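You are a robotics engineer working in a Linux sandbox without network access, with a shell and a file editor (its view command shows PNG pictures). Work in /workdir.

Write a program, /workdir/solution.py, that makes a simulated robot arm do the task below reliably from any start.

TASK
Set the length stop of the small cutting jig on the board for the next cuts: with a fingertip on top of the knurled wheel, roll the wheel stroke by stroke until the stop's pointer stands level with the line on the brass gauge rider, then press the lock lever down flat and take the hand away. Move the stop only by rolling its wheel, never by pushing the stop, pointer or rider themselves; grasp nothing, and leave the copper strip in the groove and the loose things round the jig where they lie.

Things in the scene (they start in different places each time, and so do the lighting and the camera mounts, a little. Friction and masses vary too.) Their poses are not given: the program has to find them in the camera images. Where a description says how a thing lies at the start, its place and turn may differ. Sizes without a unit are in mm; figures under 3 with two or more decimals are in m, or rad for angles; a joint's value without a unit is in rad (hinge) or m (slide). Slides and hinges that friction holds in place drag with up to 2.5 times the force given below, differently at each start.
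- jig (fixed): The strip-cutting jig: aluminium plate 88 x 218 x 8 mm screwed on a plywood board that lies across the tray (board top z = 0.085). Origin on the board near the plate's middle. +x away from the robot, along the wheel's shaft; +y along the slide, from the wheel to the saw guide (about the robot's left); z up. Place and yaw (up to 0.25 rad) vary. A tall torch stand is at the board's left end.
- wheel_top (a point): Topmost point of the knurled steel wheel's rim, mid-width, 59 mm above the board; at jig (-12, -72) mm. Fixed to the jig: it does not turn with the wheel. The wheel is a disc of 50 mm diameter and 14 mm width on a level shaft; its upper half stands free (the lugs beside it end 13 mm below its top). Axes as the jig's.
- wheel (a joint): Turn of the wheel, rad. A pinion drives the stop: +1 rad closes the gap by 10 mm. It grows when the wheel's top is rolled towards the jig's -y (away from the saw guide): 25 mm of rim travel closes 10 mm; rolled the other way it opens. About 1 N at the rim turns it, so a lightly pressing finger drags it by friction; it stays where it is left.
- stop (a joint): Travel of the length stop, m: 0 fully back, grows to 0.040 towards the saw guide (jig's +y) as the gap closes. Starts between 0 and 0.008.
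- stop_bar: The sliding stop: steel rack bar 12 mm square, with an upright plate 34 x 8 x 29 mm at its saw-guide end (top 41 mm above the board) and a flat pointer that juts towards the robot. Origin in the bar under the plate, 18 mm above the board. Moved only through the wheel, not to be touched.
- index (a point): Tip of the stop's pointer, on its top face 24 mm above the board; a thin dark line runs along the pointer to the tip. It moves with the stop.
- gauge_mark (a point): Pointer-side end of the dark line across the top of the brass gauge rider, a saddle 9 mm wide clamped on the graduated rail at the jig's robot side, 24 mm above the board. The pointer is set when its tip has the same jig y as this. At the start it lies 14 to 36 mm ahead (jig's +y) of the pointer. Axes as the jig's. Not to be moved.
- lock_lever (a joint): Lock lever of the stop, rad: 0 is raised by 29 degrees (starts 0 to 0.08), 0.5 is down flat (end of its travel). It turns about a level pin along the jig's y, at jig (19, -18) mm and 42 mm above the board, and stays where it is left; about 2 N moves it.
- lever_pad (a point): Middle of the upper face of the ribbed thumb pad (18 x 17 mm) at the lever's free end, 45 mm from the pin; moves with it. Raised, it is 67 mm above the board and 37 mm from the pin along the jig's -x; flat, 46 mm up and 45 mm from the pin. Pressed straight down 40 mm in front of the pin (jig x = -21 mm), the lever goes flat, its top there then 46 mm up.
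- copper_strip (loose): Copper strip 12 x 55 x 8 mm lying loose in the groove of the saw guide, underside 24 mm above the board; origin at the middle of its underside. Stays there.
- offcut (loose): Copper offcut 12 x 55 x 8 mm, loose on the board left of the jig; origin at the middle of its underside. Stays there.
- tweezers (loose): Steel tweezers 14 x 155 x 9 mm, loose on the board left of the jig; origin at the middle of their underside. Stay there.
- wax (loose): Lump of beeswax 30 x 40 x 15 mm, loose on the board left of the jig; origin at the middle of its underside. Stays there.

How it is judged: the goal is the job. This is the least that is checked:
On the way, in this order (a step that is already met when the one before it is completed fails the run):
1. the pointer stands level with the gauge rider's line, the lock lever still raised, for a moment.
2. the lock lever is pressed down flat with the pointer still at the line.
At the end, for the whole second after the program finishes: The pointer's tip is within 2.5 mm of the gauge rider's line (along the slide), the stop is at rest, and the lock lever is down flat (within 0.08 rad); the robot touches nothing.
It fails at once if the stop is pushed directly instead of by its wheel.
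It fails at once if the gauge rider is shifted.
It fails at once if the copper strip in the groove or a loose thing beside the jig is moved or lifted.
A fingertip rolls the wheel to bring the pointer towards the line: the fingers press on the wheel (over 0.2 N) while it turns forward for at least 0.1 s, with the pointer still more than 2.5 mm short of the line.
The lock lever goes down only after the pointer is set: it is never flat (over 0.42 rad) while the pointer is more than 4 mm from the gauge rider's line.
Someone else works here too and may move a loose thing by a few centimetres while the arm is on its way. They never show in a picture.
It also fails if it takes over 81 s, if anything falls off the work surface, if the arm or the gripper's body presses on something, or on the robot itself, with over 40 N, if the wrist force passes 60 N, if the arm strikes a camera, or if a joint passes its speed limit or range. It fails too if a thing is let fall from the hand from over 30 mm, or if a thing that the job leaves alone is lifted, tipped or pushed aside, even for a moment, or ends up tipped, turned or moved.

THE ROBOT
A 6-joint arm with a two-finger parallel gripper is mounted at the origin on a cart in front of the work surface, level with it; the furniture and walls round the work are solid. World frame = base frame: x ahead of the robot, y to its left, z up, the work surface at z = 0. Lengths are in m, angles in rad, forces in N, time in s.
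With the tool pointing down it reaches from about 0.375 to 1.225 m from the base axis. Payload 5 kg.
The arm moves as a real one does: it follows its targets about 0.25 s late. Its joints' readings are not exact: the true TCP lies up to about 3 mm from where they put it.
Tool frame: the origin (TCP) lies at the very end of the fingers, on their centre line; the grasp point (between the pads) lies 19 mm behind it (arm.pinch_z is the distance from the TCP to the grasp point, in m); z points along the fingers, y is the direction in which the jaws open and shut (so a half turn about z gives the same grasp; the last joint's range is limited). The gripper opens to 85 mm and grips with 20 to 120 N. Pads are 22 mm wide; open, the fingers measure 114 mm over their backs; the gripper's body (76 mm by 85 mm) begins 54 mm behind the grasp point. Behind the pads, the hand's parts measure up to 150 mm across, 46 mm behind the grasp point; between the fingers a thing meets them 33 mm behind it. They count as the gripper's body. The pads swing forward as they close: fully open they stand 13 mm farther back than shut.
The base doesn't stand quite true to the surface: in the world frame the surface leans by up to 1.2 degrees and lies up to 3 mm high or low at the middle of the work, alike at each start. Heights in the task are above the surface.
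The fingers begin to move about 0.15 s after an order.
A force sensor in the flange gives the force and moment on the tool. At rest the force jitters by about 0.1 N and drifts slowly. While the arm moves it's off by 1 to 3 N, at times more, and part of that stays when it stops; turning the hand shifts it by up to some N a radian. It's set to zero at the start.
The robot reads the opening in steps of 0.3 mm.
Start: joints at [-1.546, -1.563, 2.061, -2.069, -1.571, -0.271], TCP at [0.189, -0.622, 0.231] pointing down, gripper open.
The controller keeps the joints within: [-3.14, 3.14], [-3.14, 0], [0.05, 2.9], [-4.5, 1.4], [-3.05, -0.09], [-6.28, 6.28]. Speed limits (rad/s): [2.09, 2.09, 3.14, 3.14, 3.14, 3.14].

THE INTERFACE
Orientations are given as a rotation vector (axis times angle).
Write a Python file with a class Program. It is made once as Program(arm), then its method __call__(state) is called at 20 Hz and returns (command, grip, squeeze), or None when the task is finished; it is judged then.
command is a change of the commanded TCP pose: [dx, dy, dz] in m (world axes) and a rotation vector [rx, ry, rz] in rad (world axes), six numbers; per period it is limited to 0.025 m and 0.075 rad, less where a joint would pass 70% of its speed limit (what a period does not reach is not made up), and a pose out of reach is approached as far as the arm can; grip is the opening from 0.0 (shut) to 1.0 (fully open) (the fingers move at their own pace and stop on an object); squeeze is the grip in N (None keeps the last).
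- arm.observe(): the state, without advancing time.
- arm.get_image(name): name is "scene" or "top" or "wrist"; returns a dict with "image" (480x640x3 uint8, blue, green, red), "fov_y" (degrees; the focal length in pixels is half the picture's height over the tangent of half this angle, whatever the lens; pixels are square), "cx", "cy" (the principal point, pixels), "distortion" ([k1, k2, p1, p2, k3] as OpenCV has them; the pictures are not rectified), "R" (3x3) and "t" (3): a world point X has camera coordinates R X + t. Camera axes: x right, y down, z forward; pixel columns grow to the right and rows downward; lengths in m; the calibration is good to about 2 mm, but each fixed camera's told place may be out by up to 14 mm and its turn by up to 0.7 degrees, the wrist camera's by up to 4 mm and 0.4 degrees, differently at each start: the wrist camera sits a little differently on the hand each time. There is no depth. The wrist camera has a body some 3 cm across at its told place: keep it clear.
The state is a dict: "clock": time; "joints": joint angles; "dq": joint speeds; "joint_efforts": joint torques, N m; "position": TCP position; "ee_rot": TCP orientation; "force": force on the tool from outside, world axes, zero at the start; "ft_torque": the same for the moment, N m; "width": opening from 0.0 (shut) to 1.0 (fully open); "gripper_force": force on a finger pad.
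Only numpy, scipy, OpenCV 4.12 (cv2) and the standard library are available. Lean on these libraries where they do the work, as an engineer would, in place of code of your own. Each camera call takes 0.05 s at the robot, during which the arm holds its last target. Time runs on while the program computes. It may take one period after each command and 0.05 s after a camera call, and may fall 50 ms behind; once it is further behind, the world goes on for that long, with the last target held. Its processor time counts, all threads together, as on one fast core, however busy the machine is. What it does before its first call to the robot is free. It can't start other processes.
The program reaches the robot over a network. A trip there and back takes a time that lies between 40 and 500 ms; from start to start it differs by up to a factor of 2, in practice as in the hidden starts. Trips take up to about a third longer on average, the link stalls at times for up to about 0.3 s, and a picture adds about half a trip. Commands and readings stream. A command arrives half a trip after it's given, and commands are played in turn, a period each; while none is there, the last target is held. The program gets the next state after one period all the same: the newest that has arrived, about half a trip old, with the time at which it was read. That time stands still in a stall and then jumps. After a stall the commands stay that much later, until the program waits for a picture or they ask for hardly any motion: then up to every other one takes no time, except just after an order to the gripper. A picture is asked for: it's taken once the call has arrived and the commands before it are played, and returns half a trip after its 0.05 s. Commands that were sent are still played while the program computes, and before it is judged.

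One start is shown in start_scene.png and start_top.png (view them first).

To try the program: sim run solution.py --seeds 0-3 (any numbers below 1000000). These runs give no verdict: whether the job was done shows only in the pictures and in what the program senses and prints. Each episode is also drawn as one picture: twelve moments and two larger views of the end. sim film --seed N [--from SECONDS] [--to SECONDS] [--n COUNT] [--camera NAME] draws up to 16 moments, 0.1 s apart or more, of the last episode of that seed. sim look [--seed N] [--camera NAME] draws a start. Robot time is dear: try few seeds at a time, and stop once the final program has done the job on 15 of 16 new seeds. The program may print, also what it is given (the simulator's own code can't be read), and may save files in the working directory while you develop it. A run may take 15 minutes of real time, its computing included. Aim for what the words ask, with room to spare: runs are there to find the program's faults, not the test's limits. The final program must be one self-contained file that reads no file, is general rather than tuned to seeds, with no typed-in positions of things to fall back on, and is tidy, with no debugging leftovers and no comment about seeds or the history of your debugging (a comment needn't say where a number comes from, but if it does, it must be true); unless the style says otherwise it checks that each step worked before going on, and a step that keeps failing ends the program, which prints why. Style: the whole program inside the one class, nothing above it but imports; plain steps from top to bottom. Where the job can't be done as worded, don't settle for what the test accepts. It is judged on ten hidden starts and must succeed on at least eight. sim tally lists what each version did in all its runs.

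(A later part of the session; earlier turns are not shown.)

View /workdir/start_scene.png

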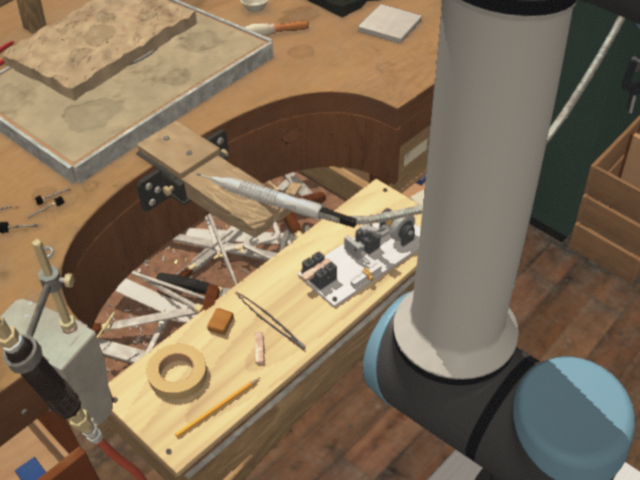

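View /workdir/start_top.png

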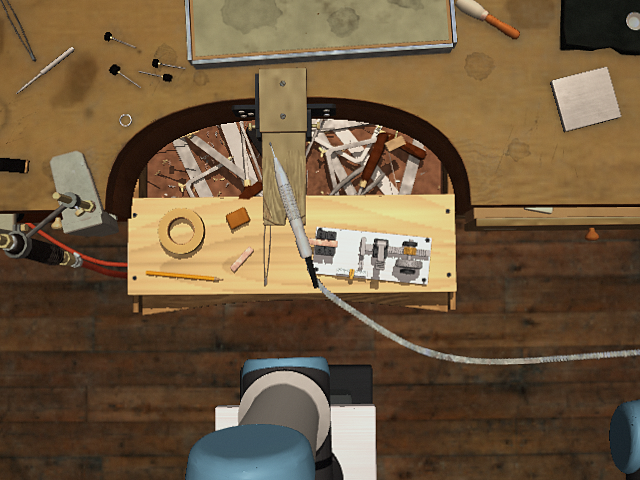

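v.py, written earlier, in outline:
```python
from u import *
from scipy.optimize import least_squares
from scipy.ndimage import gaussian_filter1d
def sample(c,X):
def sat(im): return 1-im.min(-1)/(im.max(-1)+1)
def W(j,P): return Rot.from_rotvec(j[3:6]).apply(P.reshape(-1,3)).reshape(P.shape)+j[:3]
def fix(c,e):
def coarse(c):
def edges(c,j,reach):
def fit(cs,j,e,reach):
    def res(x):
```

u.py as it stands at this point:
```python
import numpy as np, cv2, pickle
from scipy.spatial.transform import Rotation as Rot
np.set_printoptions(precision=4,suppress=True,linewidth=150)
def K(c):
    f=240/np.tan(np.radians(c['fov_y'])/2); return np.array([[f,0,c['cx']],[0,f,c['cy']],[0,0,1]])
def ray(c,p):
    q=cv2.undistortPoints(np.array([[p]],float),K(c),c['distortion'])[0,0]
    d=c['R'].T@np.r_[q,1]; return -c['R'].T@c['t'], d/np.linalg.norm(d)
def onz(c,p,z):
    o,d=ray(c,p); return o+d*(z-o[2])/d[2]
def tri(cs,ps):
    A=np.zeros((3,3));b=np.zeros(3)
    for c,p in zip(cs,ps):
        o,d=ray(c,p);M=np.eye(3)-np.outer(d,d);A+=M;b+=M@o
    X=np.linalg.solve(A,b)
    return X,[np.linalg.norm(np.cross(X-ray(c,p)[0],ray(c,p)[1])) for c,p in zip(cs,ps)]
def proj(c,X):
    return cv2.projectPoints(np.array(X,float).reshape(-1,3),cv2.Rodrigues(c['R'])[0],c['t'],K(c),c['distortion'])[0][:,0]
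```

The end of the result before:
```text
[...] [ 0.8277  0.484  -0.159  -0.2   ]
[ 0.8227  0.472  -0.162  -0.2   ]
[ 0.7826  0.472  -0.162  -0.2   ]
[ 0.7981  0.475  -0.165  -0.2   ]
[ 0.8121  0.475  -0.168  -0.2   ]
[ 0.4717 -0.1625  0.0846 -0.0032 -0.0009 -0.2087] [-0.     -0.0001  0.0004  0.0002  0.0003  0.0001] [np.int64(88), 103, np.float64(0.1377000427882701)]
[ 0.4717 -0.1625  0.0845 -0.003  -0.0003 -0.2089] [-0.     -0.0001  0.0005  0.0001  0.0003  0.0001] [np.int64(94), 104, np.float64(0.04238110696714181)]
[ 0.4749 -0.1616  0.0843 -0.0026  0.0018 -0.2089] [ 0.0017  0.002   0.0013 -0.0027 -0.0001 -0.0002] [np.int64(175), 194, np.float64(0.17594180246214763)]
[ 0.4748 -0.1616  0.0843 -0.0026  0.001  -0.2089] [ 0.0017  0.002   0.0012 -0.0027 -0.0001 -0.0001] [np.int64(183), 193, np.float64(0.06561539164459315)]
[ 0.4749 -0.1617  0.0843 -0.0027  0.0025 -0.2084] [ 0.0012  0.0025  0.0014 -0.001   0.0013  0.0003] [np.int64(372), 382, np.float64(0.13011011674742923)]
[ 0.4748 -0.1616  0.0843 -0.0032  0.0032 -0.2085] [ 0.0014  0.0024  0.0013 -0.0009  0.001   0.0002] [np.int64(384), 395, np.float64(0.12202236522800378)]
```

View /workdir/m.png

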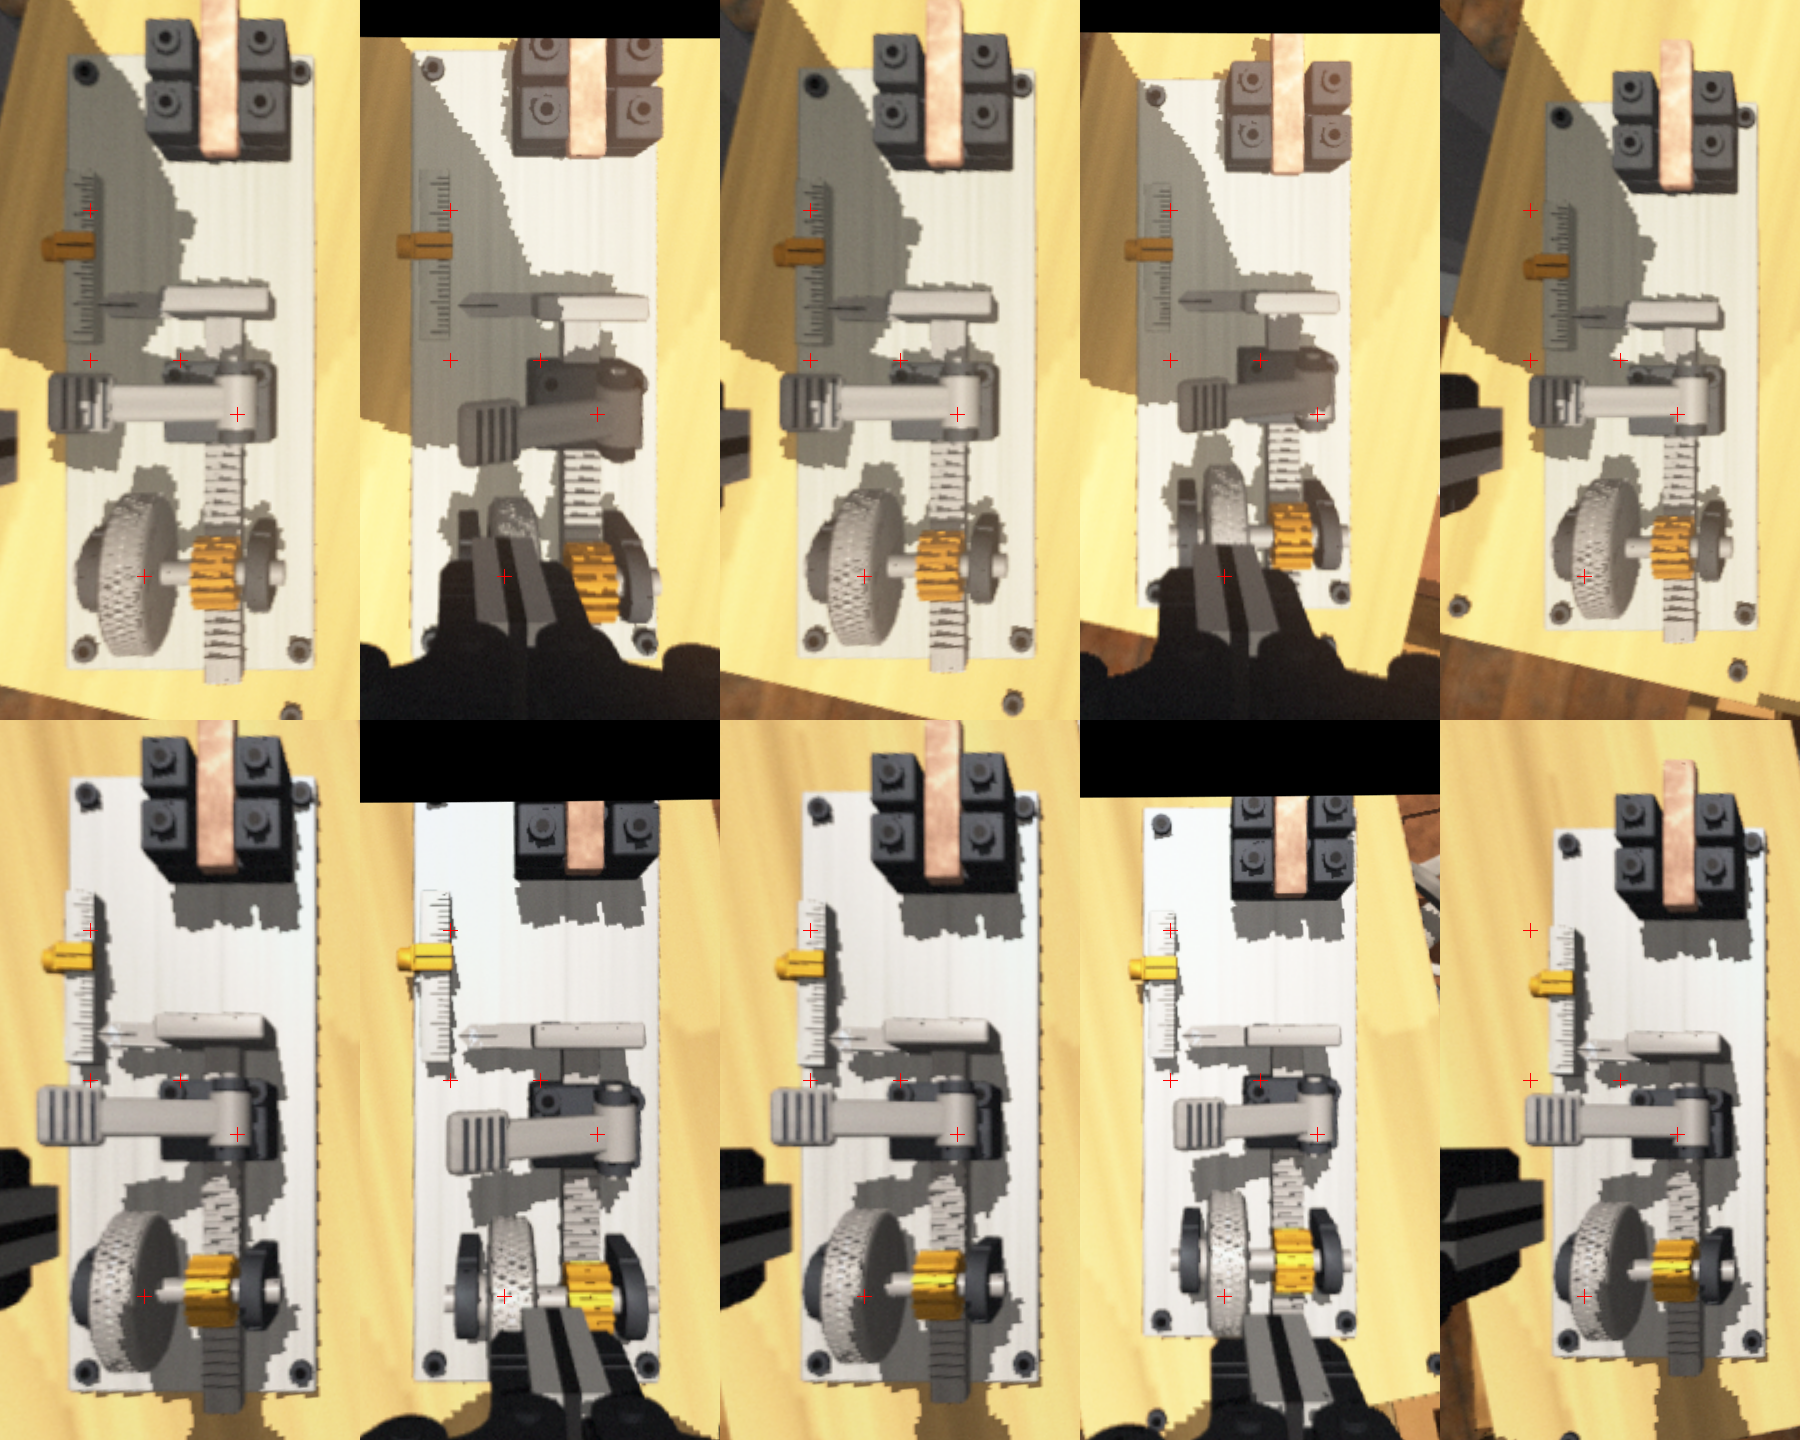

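```bash
cd /workdir; cat > v2.py <<'E'
from v import *
import sys
off=np.array([float(sys.argv[1]),float(sys.argv[2]),0])/1e3
rows=[]
for f in ['d/p1_454_162.pkl','d/p1_484_159.pkl']:
    ims=pickle.load(open(f,'rb'))[0]
    _,x,y,yaw=coarse(ims[2]); j=np.array([x,y,.085,0,0,yaw]);e=np.zeros(6)
    for cs,reach in [(ims[2:3],.008),(ims[2:4],.01),(ims[2:4],.004),(ims[2:5],.003)]: j,e,*q=fit(cs,j,e,reach)
    a=np.linspace(-.3,np.pi+.3,60)
    L=[np.c_[a*0+x,-.072+.025*np.cos(a),.034+.025*np.sin(a)] for x in (-.019,-.005)]
    L.append(np.array([[-.035,-.072,.034],[.045,-.072,.034]]))
    L.append(np.array([[.019,-.035,.042],[.019,0,.042]]))
    u=np.array([-np.cos(.47),0,np.sin(.47)])*.009;v=np.array([0,.0085,0]);p=np.array([-.0188,-.018,.0655])
    L.append(np.array([p+u+v,p+u-v,p-u-v,p-u+v,p+u+v]))
    L.append(np.array([[-.044,-.109,.008],[.044,-.109,.008],[.044,.109,.008],[-.044,.109,.008],[-.044,-.109,.008]])-off)
    row=[]
    for c in ims[2:4]:
        c=fix(c,e);m=proj(c,W(j,np.array([0,-.05,.04])))[0].astype(int)-[90,80]
        im=cv2.resize(c['image'][m[1]:m[1]+160,m[0]:m[0]+180],None,fx=5,fy=5,interpolation=cv2.INTER_CUBIC)
        for l in L: cv2.polylines(im,[((proj(c,W(j,l+off))-m+.5)*5).astype('i4')],False,(0,0,255))
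        row.append(im)
    rows.append(np.hstack(row))
cv2.imwrite('m.png',np.vstack(rows))
E
python3 v2.py 0 3
```

View /workdir/m.png

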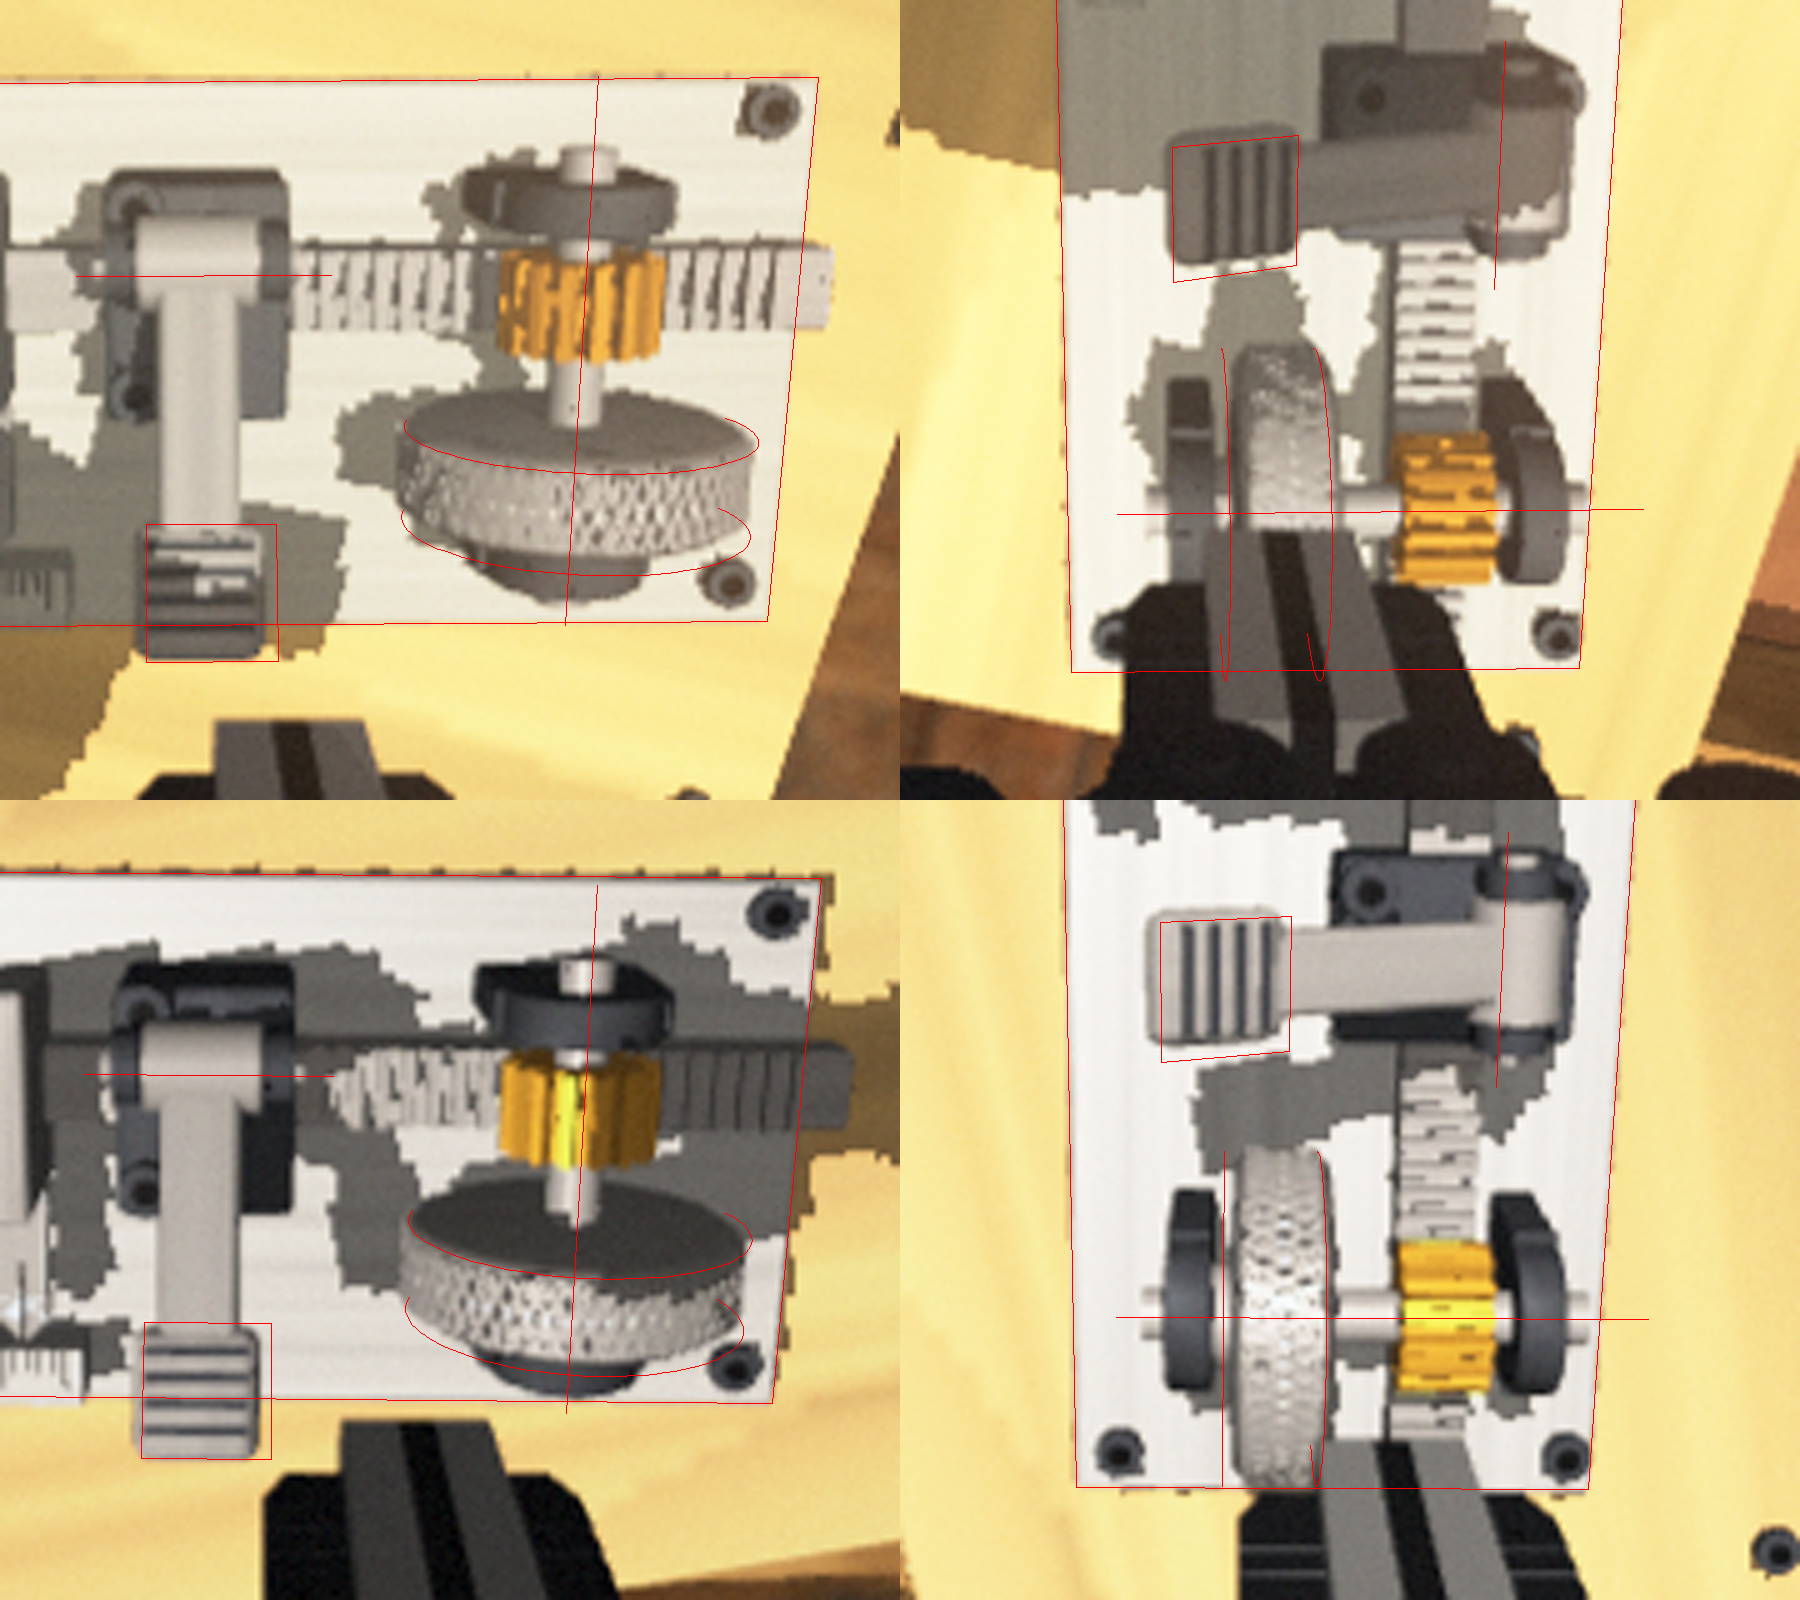

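```bash
cd /workdir; cat > base.py <<'E'
import cv2
import numpy as np
from scipy.ndimage import gaussian_filter1d
from scipy.optimize import least_squares
from scipy.spatial.transform import Rotation
import pickle

class Program:
    PERIOD = 0.05
    BOARD_Z = 0.085
    PLATE_MIDDLE = np.array([-0.001, -0.004, 0.008])
    PLATE_HALF = np.array([0.044, 0.109])
    WHEEL_TOP = np.array([-0.012, -0.072, 0.059])
    def __init__(self, arm):
        self.arm = arm
        self.state = arm.observe()
        self.target = np.array(self.state["position"])
        self.turn = Rotation.from_rotvec(self.state["ee_rot"])
        self.jig = np.zeros(6); self.mount = np.zeros(6)
        self.steps = self.job(); self.log=[]; self.ims=[]
    def __call__(self, state):
        self.state = state
        self.log.append((state,self.target.copy()))
        c = next(self.steps, None)
        if c is None: pickle.dump((self.ims,self.log,self.jig,self.mount),open('/workdir/d/e_%.0f_%.0f.pkl'%(self.jig[0]*1e3,-self.jig[1]*1e3),'wb'))
        return None if c is None else (c, 0.0, 60.0)
    def to_world(self, p, jig=None):
        jig = self.jig if jig is None else jig
        p=np.asarray(p,float)
        return p @ Rotation.from_rotvec(jig[3:6]).as_matrix().T + jig[:3]
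    def project(self, view, X, mount):
        f=240/np.tan(np.radians(view['fov_y'])/2);K=np.array([[f,0,view['cx']],[0,f,view['cy']],[0,0,1]])
        Y=X.reshape(-1,3)@view['R'].T+view['t']
        return cv2.projectPoints(Y,mount[3:],mount[:3],K,view['distortion'])[0].reshape(*X.shape[:-1],2)
    def sample(self, view, X, mount):
        uv=self.project(view,X,mount).astype('f4')
        return cv2.remap(view['image'].astype('f4'),uv,None,cv2.INTER_LINEAR),uv
    def sat(self,im): return 1-im.min(-1)/(im.max(-1)+1)
    def coarse(self,c):
        xs=np.arange(.25,.75,.003); ys=np.arange(-.45,.45,.003)
        X,Y=np.meshgrid(xs,ys,indexing='ij')
        im,_=self.sample(c,np.stack([X,Y,X*0+.093],-1),np.zeros(6))
        grey=np.clip((.35-self.sat(im))/.2,0,1)*(im.max(-1)>5)
        a,b=np.meshgrid(*[np.arange(-45,46)*.003]*2,indexing='ij')
        best=[]
        for yaw in np.arange(-.32,.33,.02):
            u=abs(a*np.cos(yaw)+b*np.sin(yaw));v=abs(-a*np.sin(yaw)+b*np.cos(yaw))
            i=(u<.044)&(v<.109);o=(u<.054)&(v<.119)&~i
            r=cv2.filter2D(grey,-1,(i/i.sum()-o/o.sum()).astype('f4'))
            k=np.unravel_index(r.argmax(),r.shape);best.append((r[k],xs[k[0]],ys[k[1]],yaw))
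        s,x,y,yaw=max(best)
        self.jig=np.array([x,y,.093,0,0,yaw]); self.jig[:3]=self.to_world(-self.PLATE_MIDDLE); print(s,self.jig)
    def edges(self,c,reach):
        P=[];N=[]
        for s in (-1,1):
            for y in np.linspace(-.104,.104,40): P.append((s*.044,y,0));N.append((s,0,0))
            for x in np.linspace(-.04,.04,24): P.append((x,s*.109,0));N.append((0,s,0))
        P=np.array(P)+self.PLATE_MIDDLE;N=np.array(N,float)
        d=np.arange(-reach,reach,.00025)
        im,uv=self.sample(c,self.to_world(P[:,None]+N[:,None]*d[:,None]),self.mount)
        s=self.sat(im); g=gaussian_filter1d(s,3,axis=1,order=1); k=g.argmax(1); r=np.arange(len(k))
        ok=(g[r,k]>.015)&(im.max(-1)[:,-1]>60)&(uv>1).all((1,2))&(uv<[638,478]).all((1,2))
        return P[ok],N[ok],uv[r,k][ok]
    def fit(self,cs,reach):
        E=[self.edges(c,reach) for c in cs]
        def res(x):
            out=[]
            for c,(P,N,uv) in zip(cs,E):
                a=self.project(c,self.to_world(P,x),x[6:]); t=self.project(c,self.to_world(P+np.cross(N,[0,0,.001]),x),x[6:])-a
                t/=np.linalg.norm(t,axis=1)[:,None]; d=uv-a
                out.append(d[:,0]*t[:,1]-d[:,1]*t[:,0])
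            return np.concatenate(out)
        def full(x):
            return np.r_[np.arcsinh(res(x)*2)/2,(x[2]-.085)/.003,x[3:5]/.015,x[6:9]/.003,x[9:]/.005]
        x=least_squares(full,np.r_[self.jig,self.mount],x_scale=.001,loss='soft_l1',max_nfev=30).x
        r=res(x); self.jig,self.mount=x[:6],x[6:]
        print(x.round(4),(abs(r)<1).sum(),len(r))
    def line(self,c,x0,x1):
        ys=np.arange(0.004,.062,.0001)
        X,Y=np.meshgrid(np.linspace(x0,x1,16),ys)
        im=np.log(self.sample(c,self.to_world(np.stack([X,Y,X*0+.024],-1)),self.mount)[0][...,1:].mean(-1)+10)
        r=np.minimum(np.roll(im,13,0),np.roll(im,-13,0))-im
        r=gaussian_filter1d(np.median(r,1),2); k=r.argmax()
        return ys[k],r[k]
    def move(s,p,yaw=None,v=.3,w=1.0):
        R=s.turn if yaw is None else Rotation.from_euler('z',yaw)*Rotation.from_euler('x',np.pi)
        d=np.array(p)-s.target; r=(R*s.turn.inv()).as_rotvec()
        n=int(max(np.linalg.norm(d)/v,np.linalg.norm(r)/w,.1)*1.5*20)+1
        t=np.linspace(0,1,n+1); k=np.diff(3*t*t-2*t**3)
        for f in k:
            s.target=s.target+d*f
            yield np.r_[d,r]*f
        s.turn=R
    def wait(s,t):
        for _ in range(int(t*20)): yield np.zeros(6)
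    def force(s,n=5):
        F=[]
        for _ in range(n):
            yield np.zeros(6); F.append(s.state['force'])
        return np.mean(F,0)
    def shot(s,n='wrist'):
        yield from s.wait(.6)
        c=s.arm.get_image(n); s.ims.append(c); return c
    def gap(s):
        c=yield from s.shot()
        a,b=s.line(c,-.026,-.018),s.line(c,-.040,-.033)
        print('t',s.state['clock'],'ptr',np.round(a,4),'rider',np.round(b,4))
        return b[0]-a[0]
    def job(s):
        c=s.arm.get_image('top'); s.ims.append(c); s.coarse(c); J=s.to_world
        yield from s.move([.15,-.52,.45],-1.27)
        yield from s.move([.26,-.33,.45],-.7)
        yield from s.move(J([-.03,-.04,.33]),s.jig[5])
        yield from s.move(J([-.03,-.04,.13]))
        a=yield from s.shot(); s.coarse(a); s.fit([a],.008)
        yield from s.move(J([-.012,-.07,.12]),s.jig[5]+np.pi/2)
        b=yield from s.shot(); s.fit([a,b],.01); s.fit([a,b],.003)
        yield from s.move(J(s.WHEEL_TOP+[0,.008,.005]),s.jig[5]+np.pi/2,v=.1)
        yield from s.gap()
        for level in (4,8):
            f0=yield from s.force()
            while s.state['force'][2]-f0[2]<1.5 and s.target[2]>J(s.WHEEL_TOP)[2]-.005:
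                s.target=s.target-[0,0,.0001]; yield np.array([0,0,-.0001,0,0,0])
            for i in range(15):
                yield from s.wait(.4)
                f=(yield from s.force(3))-f0
                print('dz',round((s.target[2]-J(s.WHEEL_TOP)[2])*1e3,2),((s.state['position']-s.target)*1e3).round(2),f.round(2))
                if f[2]>level: break
                yield from s.move(s.target-[0,0,.0002])
            y=np.array([-np.sin(s.jig[5]),np.cos(s.jig[5]),0])
            yield from s.move(s.target-y*.016,v=.015)
            yield from s.wait(.5)
            yield from s.move(s.target+[0,0,.004],v=.03)
            yield from s.move(s.target+y*.016,v=.05)
            yield from s.gap()
E
sim run base.py --seeds 3; ls d
```

```text
seed 3: ran (25.72 s, 0.15 s of it while the program computed)
  peaks (forces smoothed over 0.04 s; joint_speed as a share of its limit): {'wrist_N': 15.9, 'joint_speed': 0.32}
  printed:
    0.864375 [ 0.49083924 -0.16696321  0.085       0.          0.          0.04      ]
    0.8167719 [ 0.49083924 -0.15796321  0.085       0.          0.          0.04      ]
    [ 4.899e-01 -1.560e-01  8.570e-02 -4.000e-04 -5.700e-03  3.950e-02
     -0.000e+00  2.000e-04 -6.000e-04  5.000e-04 -0.000e+00 -0.000e+00] 105 109
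    [ 0.4903 -0.1557  0.0855 -0.0053 -0.0047  0.0397  0.0007 -0.     -0.0006
     -0.0016 -0.0018 -0.0006] 187 193
    [ 4.903e-01 -1.557e-01  8.550e-02 -5.800e-03 -2.700e-03  3.950e-02
      7.000e-04 -1.000e-04 -5.000e-04 -1.600e-03 -1.700e-03 -6.000e-04] 191 196
    t 10.4167 ptr [0.0085 0.4221] rider [0.0442 0.5426]
    dz -0.65 [ 0.21 -0.38  0.6 ] [-5.5   1.9  11.96]
    t 17.7083 ptr [0.0149 0.388 ] rider [0.0442 0.5877]
    dz -0.55 [ 0.19 -0.33  0.55] [-5.21  1.51 10.85]
    t 24.1417 ptr [0.0215 0.4564] rider [0.0442 0.5268]
seed 3 drawn, picture: /workdir/pics/film_4_3.png
1 run
e_490_156.pkl
p0.pkl
p1_454_162.pkl
p1_484_159.pkl
```

```bash
cd /workdir; python3 -c "
from u import *
ims,log,j,m=pickle.load(open('d/e_490_156.pkl','rb'))
R=Rot.from_rotvec(j[3:]).as_matrix();Z=Rot.from_euler('z',j[5]).as_matrix();w=j[:3]+R@[-.012,-.072,.059]
f0=None
for s,t in log:
    if 10.4<s['clock']<18.5:
        if f0 is None: f0=s['force'];t0=s['ft_torque']
        print('%.2f'%s['clock'],((t-w)@Z*1e3).round(2),((s['position']-w)@Z*1e3).round(2),((s['force']-f0)@Z).round(1),((s['ft_torque']-t0)@Z).round(2),round(s['width'],3))
" | awk 'NR%2==0'
```

View /workdir/pics/film_4_3.png

```text
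10.71 [-0.01  8.03  4.95] [-0.04  8.01  5.02] [0.1 0.2 0.3] [-0.01 -0.01  0.01] 0.0
10.80 [-0.01  8.03  4.95] [-0.07  8.04  4.96] [0.2 0.3 0.1] [-0.01 -0.    0.01] 0.0
10.90 [-0.01  8.03  4.95] [-0.06  8.04  4.95] [ 0.2  0.1 -0.1] [-0.01 -0.01  0.01] 0.0
10.99 [-0.01  8.03  4.75] [-0.06  8.04  4.91] [0.2 0.3 0. ] [-0.   -0.01  0.  ] 0.0
11.08 [-0.01  8.03  4.55] [-0.05  8.03  4.96] [ 0.4  0.3 -0. ] [-0.01 -0.01  0.01] 0.0
11.21 [-0.01  8.03  4.35] [-0.02  8.    4.93] [0.3 0.3 0.1] [-0.   -0.01  0.01] 0.0
11.29 [-0.01  8.03  4.15] [-0.05  8.04  4.81] [0.1 0.4 0.1] [-0.   -0.01 -0.  ] 0.0
11.41 [-0.01  8.03  3.95] [-0.02  8.02  4.68] [0.2 0.4 0.1] [-0.02 -0.    0.01] 0.0
11.50 [-0.01  8.03  3.75] [-0.04  8.04  4.47] [ 0.   0.5 -0.2] [-0.   -0.01  0.02] 0.0
11.59 [-0.01  8.03  3.55] [-0.04  8.06  4.31] [-0.   0.3 -0.1] [-0.01 -0.01  0.02] 0.0
11.71 [-0.01  8.03  3.35] [-0.01  8.01  4.11] [-0.   0.7  0.1] [-0.01 -0.01  0.01] 0.0
11.81 [-0.01  8.03  3.15] [-0.05  8.03  3.87] [-0.1  0.5 -0.3] [ 0.   -0.01  0.01] 0.0
11.91 [-0.01  8.03  2.95] [-0.04  8.05  3.69] [ 0.3  0.3 -0.3] [-0.01 -0.    0.01] 0.0
12.01 [-0.01  8.03  2.75] [-0.04  8.07  3.49] [ 0.2  0.3 -0.2] [-0.01 -0.01  0.01] 0.0
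12.11 [-0.01  8.03  2.55] [-0.04  8.06  3.29] [0.3 0.4 0.1] [-0.02 -0.01  0.  ] 0.0
12.19 [-0.01  8.03  2.35] [-0.07  8.04  3.09] [0.3 0.4 0. ] [-0.01 -0.01  0.01] 0.0
12.31 [-0.01  8.03  2.15] [-0.05  8.03  2.9 ] [0.4 0.4 0. ] [ 0.   -0.02  0.  ] 0.0
12.41 [-0.01  8.03  1.95] [-0.05  8.05  2.65] [0.4 0.1 0. ] [-0.01 -0.01  0.01] 0.0
12.51 [-0.01  8.03  1.75] [-0.02  8.01  2.53] [-0.   0.5 -0.1] [-0.   -0.01  0.  ] 0.0
12.60 [-0.01  8.03  1.55] [-0.06  8.04  2.3 ] [0.3 0.5 0.1] [-0.02 -0.01 -0.  ] 0.0
12.70 [-0.01  8.03  1.35] [-0.04  8.02  2.12] [ 0.1  0.4 -0.1] [-0.01 -0.01  0.02] 0.0
12.79 [-0.01  8.03  1.15] [-0.05  8.01  1.95] [0.2 0.4 0.2] [-0.01 -0.01  0.01] 0.0
12.90 [-0.01  8.03  0.95] [-0.03  8.04  1.72] [ 0.2  0.7 -0.2] [ 0.   -0.01  0.02] 0.0
12.99 [-0.01  8.03  0.75] [-0.03  8.03  1.54] [ 0.2  0.6 -0.2] [-0.01 -0.    0.01] 0.0
13.08 [-0.01  8.03  0.55] [-0.03  8.02  1.36] [ 0.2  0.5 -0.2] [ 0.01 -0.02  0.02] 0.0
13.21 [-0.01  8.03  0.35] [-0.02  8.02  1.12] [0.1 0.7 0.1] [ 0.   -0.02  0.01] 0.0
13.31 [-0.01  8.03  0.15] [-0.02  7.99  0.91] [ 0.1  0.6 -0. ] [-0.01 -0.01  0.01] 0.0
13.40 [-0.01  8.03 -0.05] [-0.04  8.03  0.73] [ 0.3  0.5 -0. ] [-0.01 -0.01  0.01] 0.0
13.50 [-0.01  8.03 -0.25] [-0.08  8.06  0.49] [ 0.4  0.6 -0.2] [ 0.   -0.02  0.02] 0.0
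13.60 [-0.01  8.03 -0.45] [-0.03  8.07  0.29] [ 0.3  0.6 -0.4] [-0.01 -0.02  0.  ] 0.0
13.70 [-0.01  8.03 -0.65] [0.01 8.01 0.22] [-0.4  1.6  2.8] [0.23 0.23 0.  ] -0.0
13.81 [-0.01  8.03 -0.65] [0.05 7.92 0.09] [-2.1  1.7  5.9] [0.32 0.63 0.  ] -0.0
13.89 [-0.01  8.03 -0.65] [0.1  7.81 0.07] [-3.  2.  8.] [ 0.33  0.95 -0.03] -0.0
14.01 [-0.01  8.03 -0.65] [0.15 7.75 0.03] [-4.3  2.2 10.5] [ 0.34  1.33 -0.02] -0.0
14.11 [-0.01  8.03 -0.65] [ 0.14  7.68 -0.07] [-4.9  2.4 11.4] [ 0.36  1.49 -0.03] -0.0
14.21 [-0.01  8.03 -0.65] [ 0.15  7.65 -0.07] [-5.3  2.3 12.1] [ 0.35  1.59 -0.03] -0.0
14.31 [-0.01  7.98 -0.65] [ 0.19  7.64 -0.06] [-5.3  2.4 12.2] [ 0.36  1.63 -0.04] -0.0
14.39 [-0.01  7.63 -0.65] [ 0.17  7.58 -0.03] [-5.6  2.4 12.4] [ 0.35  1.66 -0.03] -0.0
14.49 [-0.01  6.98 -0.65] [ 0.16  7.64 -0.08] [-5.3  2.5 12.6] [ 0.36  1.66 -0.04] -0.0
14.61 [-0.01  6.07 -0.65] [ 0.14  7.52 -0.06] [-5.6  2.5 12.7] [ 0.36  1.73 -0.03] -0.0
14.71 [-0.01  4.94 -0.65] [ 0.16  7.26 -0.05] [-6.3  2.6 12.8] [ 0.36  1.82 -0.04] -0.0
14.81 [-0.01  3.66 -0.65] [ 0.16  6.77 -0.04] [-6.4  2.1 13.3] [ 0.32  1.89 -0.05] -0.0
14.89 [-0.01  2.25 -0.65] [ 0.15  6.2  -0.04] [-6.7  2.2 13.5] [ 0.29  1.94 -0.04] -0.0
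14.93 [-0.01  0.78 -0.65] [ 0.18  5.84 -0.01] [-6.8  1.9 13.6] [ 0.27  1.98 -0.03] -0.0
14.93 [-0.01 -0.72 -0.65] [ 0.18  5.84 -0.01] [-6.8  1.9 13.6] [ 0.27  1.98 -0.03] -0.0
15.19 [-0.01 -2.19 -0.65] [ 0.13  3.17 -0.03] [-6.4  1.7 13.7] [ 0.27  2.04 -0.03] -0.0
15.30 [-0.01 -3.6  -0.65] [ 0.14  2.4  -0.03] [-6.7  1.6 13.9] [ 0.29  2.02 -0.02] -0.0
15.41 [-0.01 -4.89 -0.65] [ 0.16  1.56 -0.02] [-6.5  1.8 13.8] [ 0.32  2.02 -0.02] -0.0
15.49 [-0.01 -6.01 -0.65] [ 0.15  0.68 -0.02] [-6.5  1.7 13.6] [0.33 2.03 0.  ] -0.0
15.60 [-0.01 -6.92 -0.65] [ 0.18 -0.7   0.02] [-6.6  2.1 13.5] [ 0.35  2.05 -0.  ] -0.0
15.71 [-0.01 -7.58 -0.65] [ 0.15 -2.18  0.02] [-5.9  1.8 14. ] [0.37 2.06 0.  ] -0.0
15.79 [-0.01 -7.92 -0.65] [ 0.13 -3.29 -0.03] [-5.9  1.9 14.1] [0.38 2.07 0.02] -0.0
15.91 [-0.01 -7.97 -0.65] [ 0.13 -4.76 -0.02] [-6.4  1.7 14.1] [0.38 2.07 0.02] -0.0
15.98 [-0.01 -7.97 -0.65] [ 0.15 -5.63  0.01] [-6.3  1.1 14.4] [0.4  2.07 0.03] -0.0
16.09 [-0.01 -7.97 -0.65] [ 0.15 -6.72 -0.01] [-6.7  1.4 13.2] [0.35 1.99 0.04] -0.0
16.21 [-0.01 -7.97 -0.65] [ 0.19 -7.64  0.03] [-6.   1.  13.1] [0.27 1.9  0.04] -0.0
16.31 [-0.01 -7.97 -0.65] [ 0.15 -8.03 -0.03] [-5.9  1.1 12.9] [0.22 1.84 0.05] -0.0
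16.41 [-0.01 -7.97 -0.23] [ 0.15 -8.25 -0.02] [-6.1  0.8 12.8] [0.21 1.8  0.04] -0.0
16.50 [-0.01 -7.97  1.94] [ 0.14 -8.34 -0.08] [-5.9  0.9 12.7] [0.2  1.77 0.03] -0.0
16.61 [-0.01 -7.97  3.35] [ 0.14 -8.36  0.06] [-4.7  0.4  9.3] [-0.01  1.45  0.04] -0.0
16.70 [-0.01 -6.31  3.35] [ 0.03 -8.18  0.34] [0.2 0.1 0.5] [-0.05  0.    0.01] -0.0
16.81 [-0.01 -2.34  3.35] [-0.04 -7.97  1.24] [-0.   0.3 -0.4] [-0.02 -0.    0.01] 0.0
16.91 [-0.01  2.4   3.35] [ 0.01 -7.66  2.23] [ 0.2  0.7 -0. ] [-0.04  0.01  0.01] 0.0
17.00 [-0.01  6.37  3.35] [-0.01 -6.48  2.74] [0.4 0.3 0.1] [-0.04 -0.01 -0.  ] 0.0
17.10 [-0.01  8.03  3.35] [ 0.02 -3.88  3.08] [0.7 0.4 0.3] [-0.03 -0.01  0.  ] 0.0
17.18 [-0.01  8.03  3.35] [-0.03 -0.99  3.19] [ 1.   0.7 -0.3] [-0.01 -0.02  0.01] 0.0
17.30 [-0.01  8.03  3.35] [-0.04  3.01  3.3 ] [ 0.7  0.1 -0.2] [ 0.01 -0.01  0.  ] 0.0
17.40 [-0.01  8.03  3.35] [-0.04  5.38  3.33] [ 0.   0.4 -0.2] [ 0.01 -0.01  0.  ] 0.0
17.51 [-0.01  8.03  3.35] [-0.02  6.81  3.35] [ 0.4  0.2 -0.3] [-0.02 -0.02  0.02] 0.0
17.59 [-0.01  8.03  3.35] [-0.04  7.36  3.34] [ 0.6  0.4 -0.2] [ 0.   -0.01  0.01] 0.0
17.71 [-0.01  8.03  3.35] [-0.05  7.75  3.35] [ 0.7  0.3 -0. ] [-0.01 -0.02  0.01] 0.0
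18.03 [-0.01  8.03  3.35] [-0.05  8.02  3.33] [0.6 0.2 0.1] [-0.01 -0.01  0.01] 0.0
18.13 [-0.01  8.03  3.35] [-0.05  8.03  3.34] [ 0.7  0.1 -0. ] [-0.02 -0.02  0.01] 0.0
18.24 [-0.01  8.03  3.25] [-0.05  8.05  3.35] [0.7 0.3 0. ] [-0.02 -0.02  0.01] 0.0
18.32 [-0.01  8.03  3.05] [-0.05  8.03  3.36] [0.7 0.3 0. ] [-0.01 -0.02 -0.  ] 0.0
18.44 [-0.01  8.03  2.85] [-0.04  8.03  3.37] [0.5 0.5 0.1] [-0.01 -0.01  0.  ] 0.0
```

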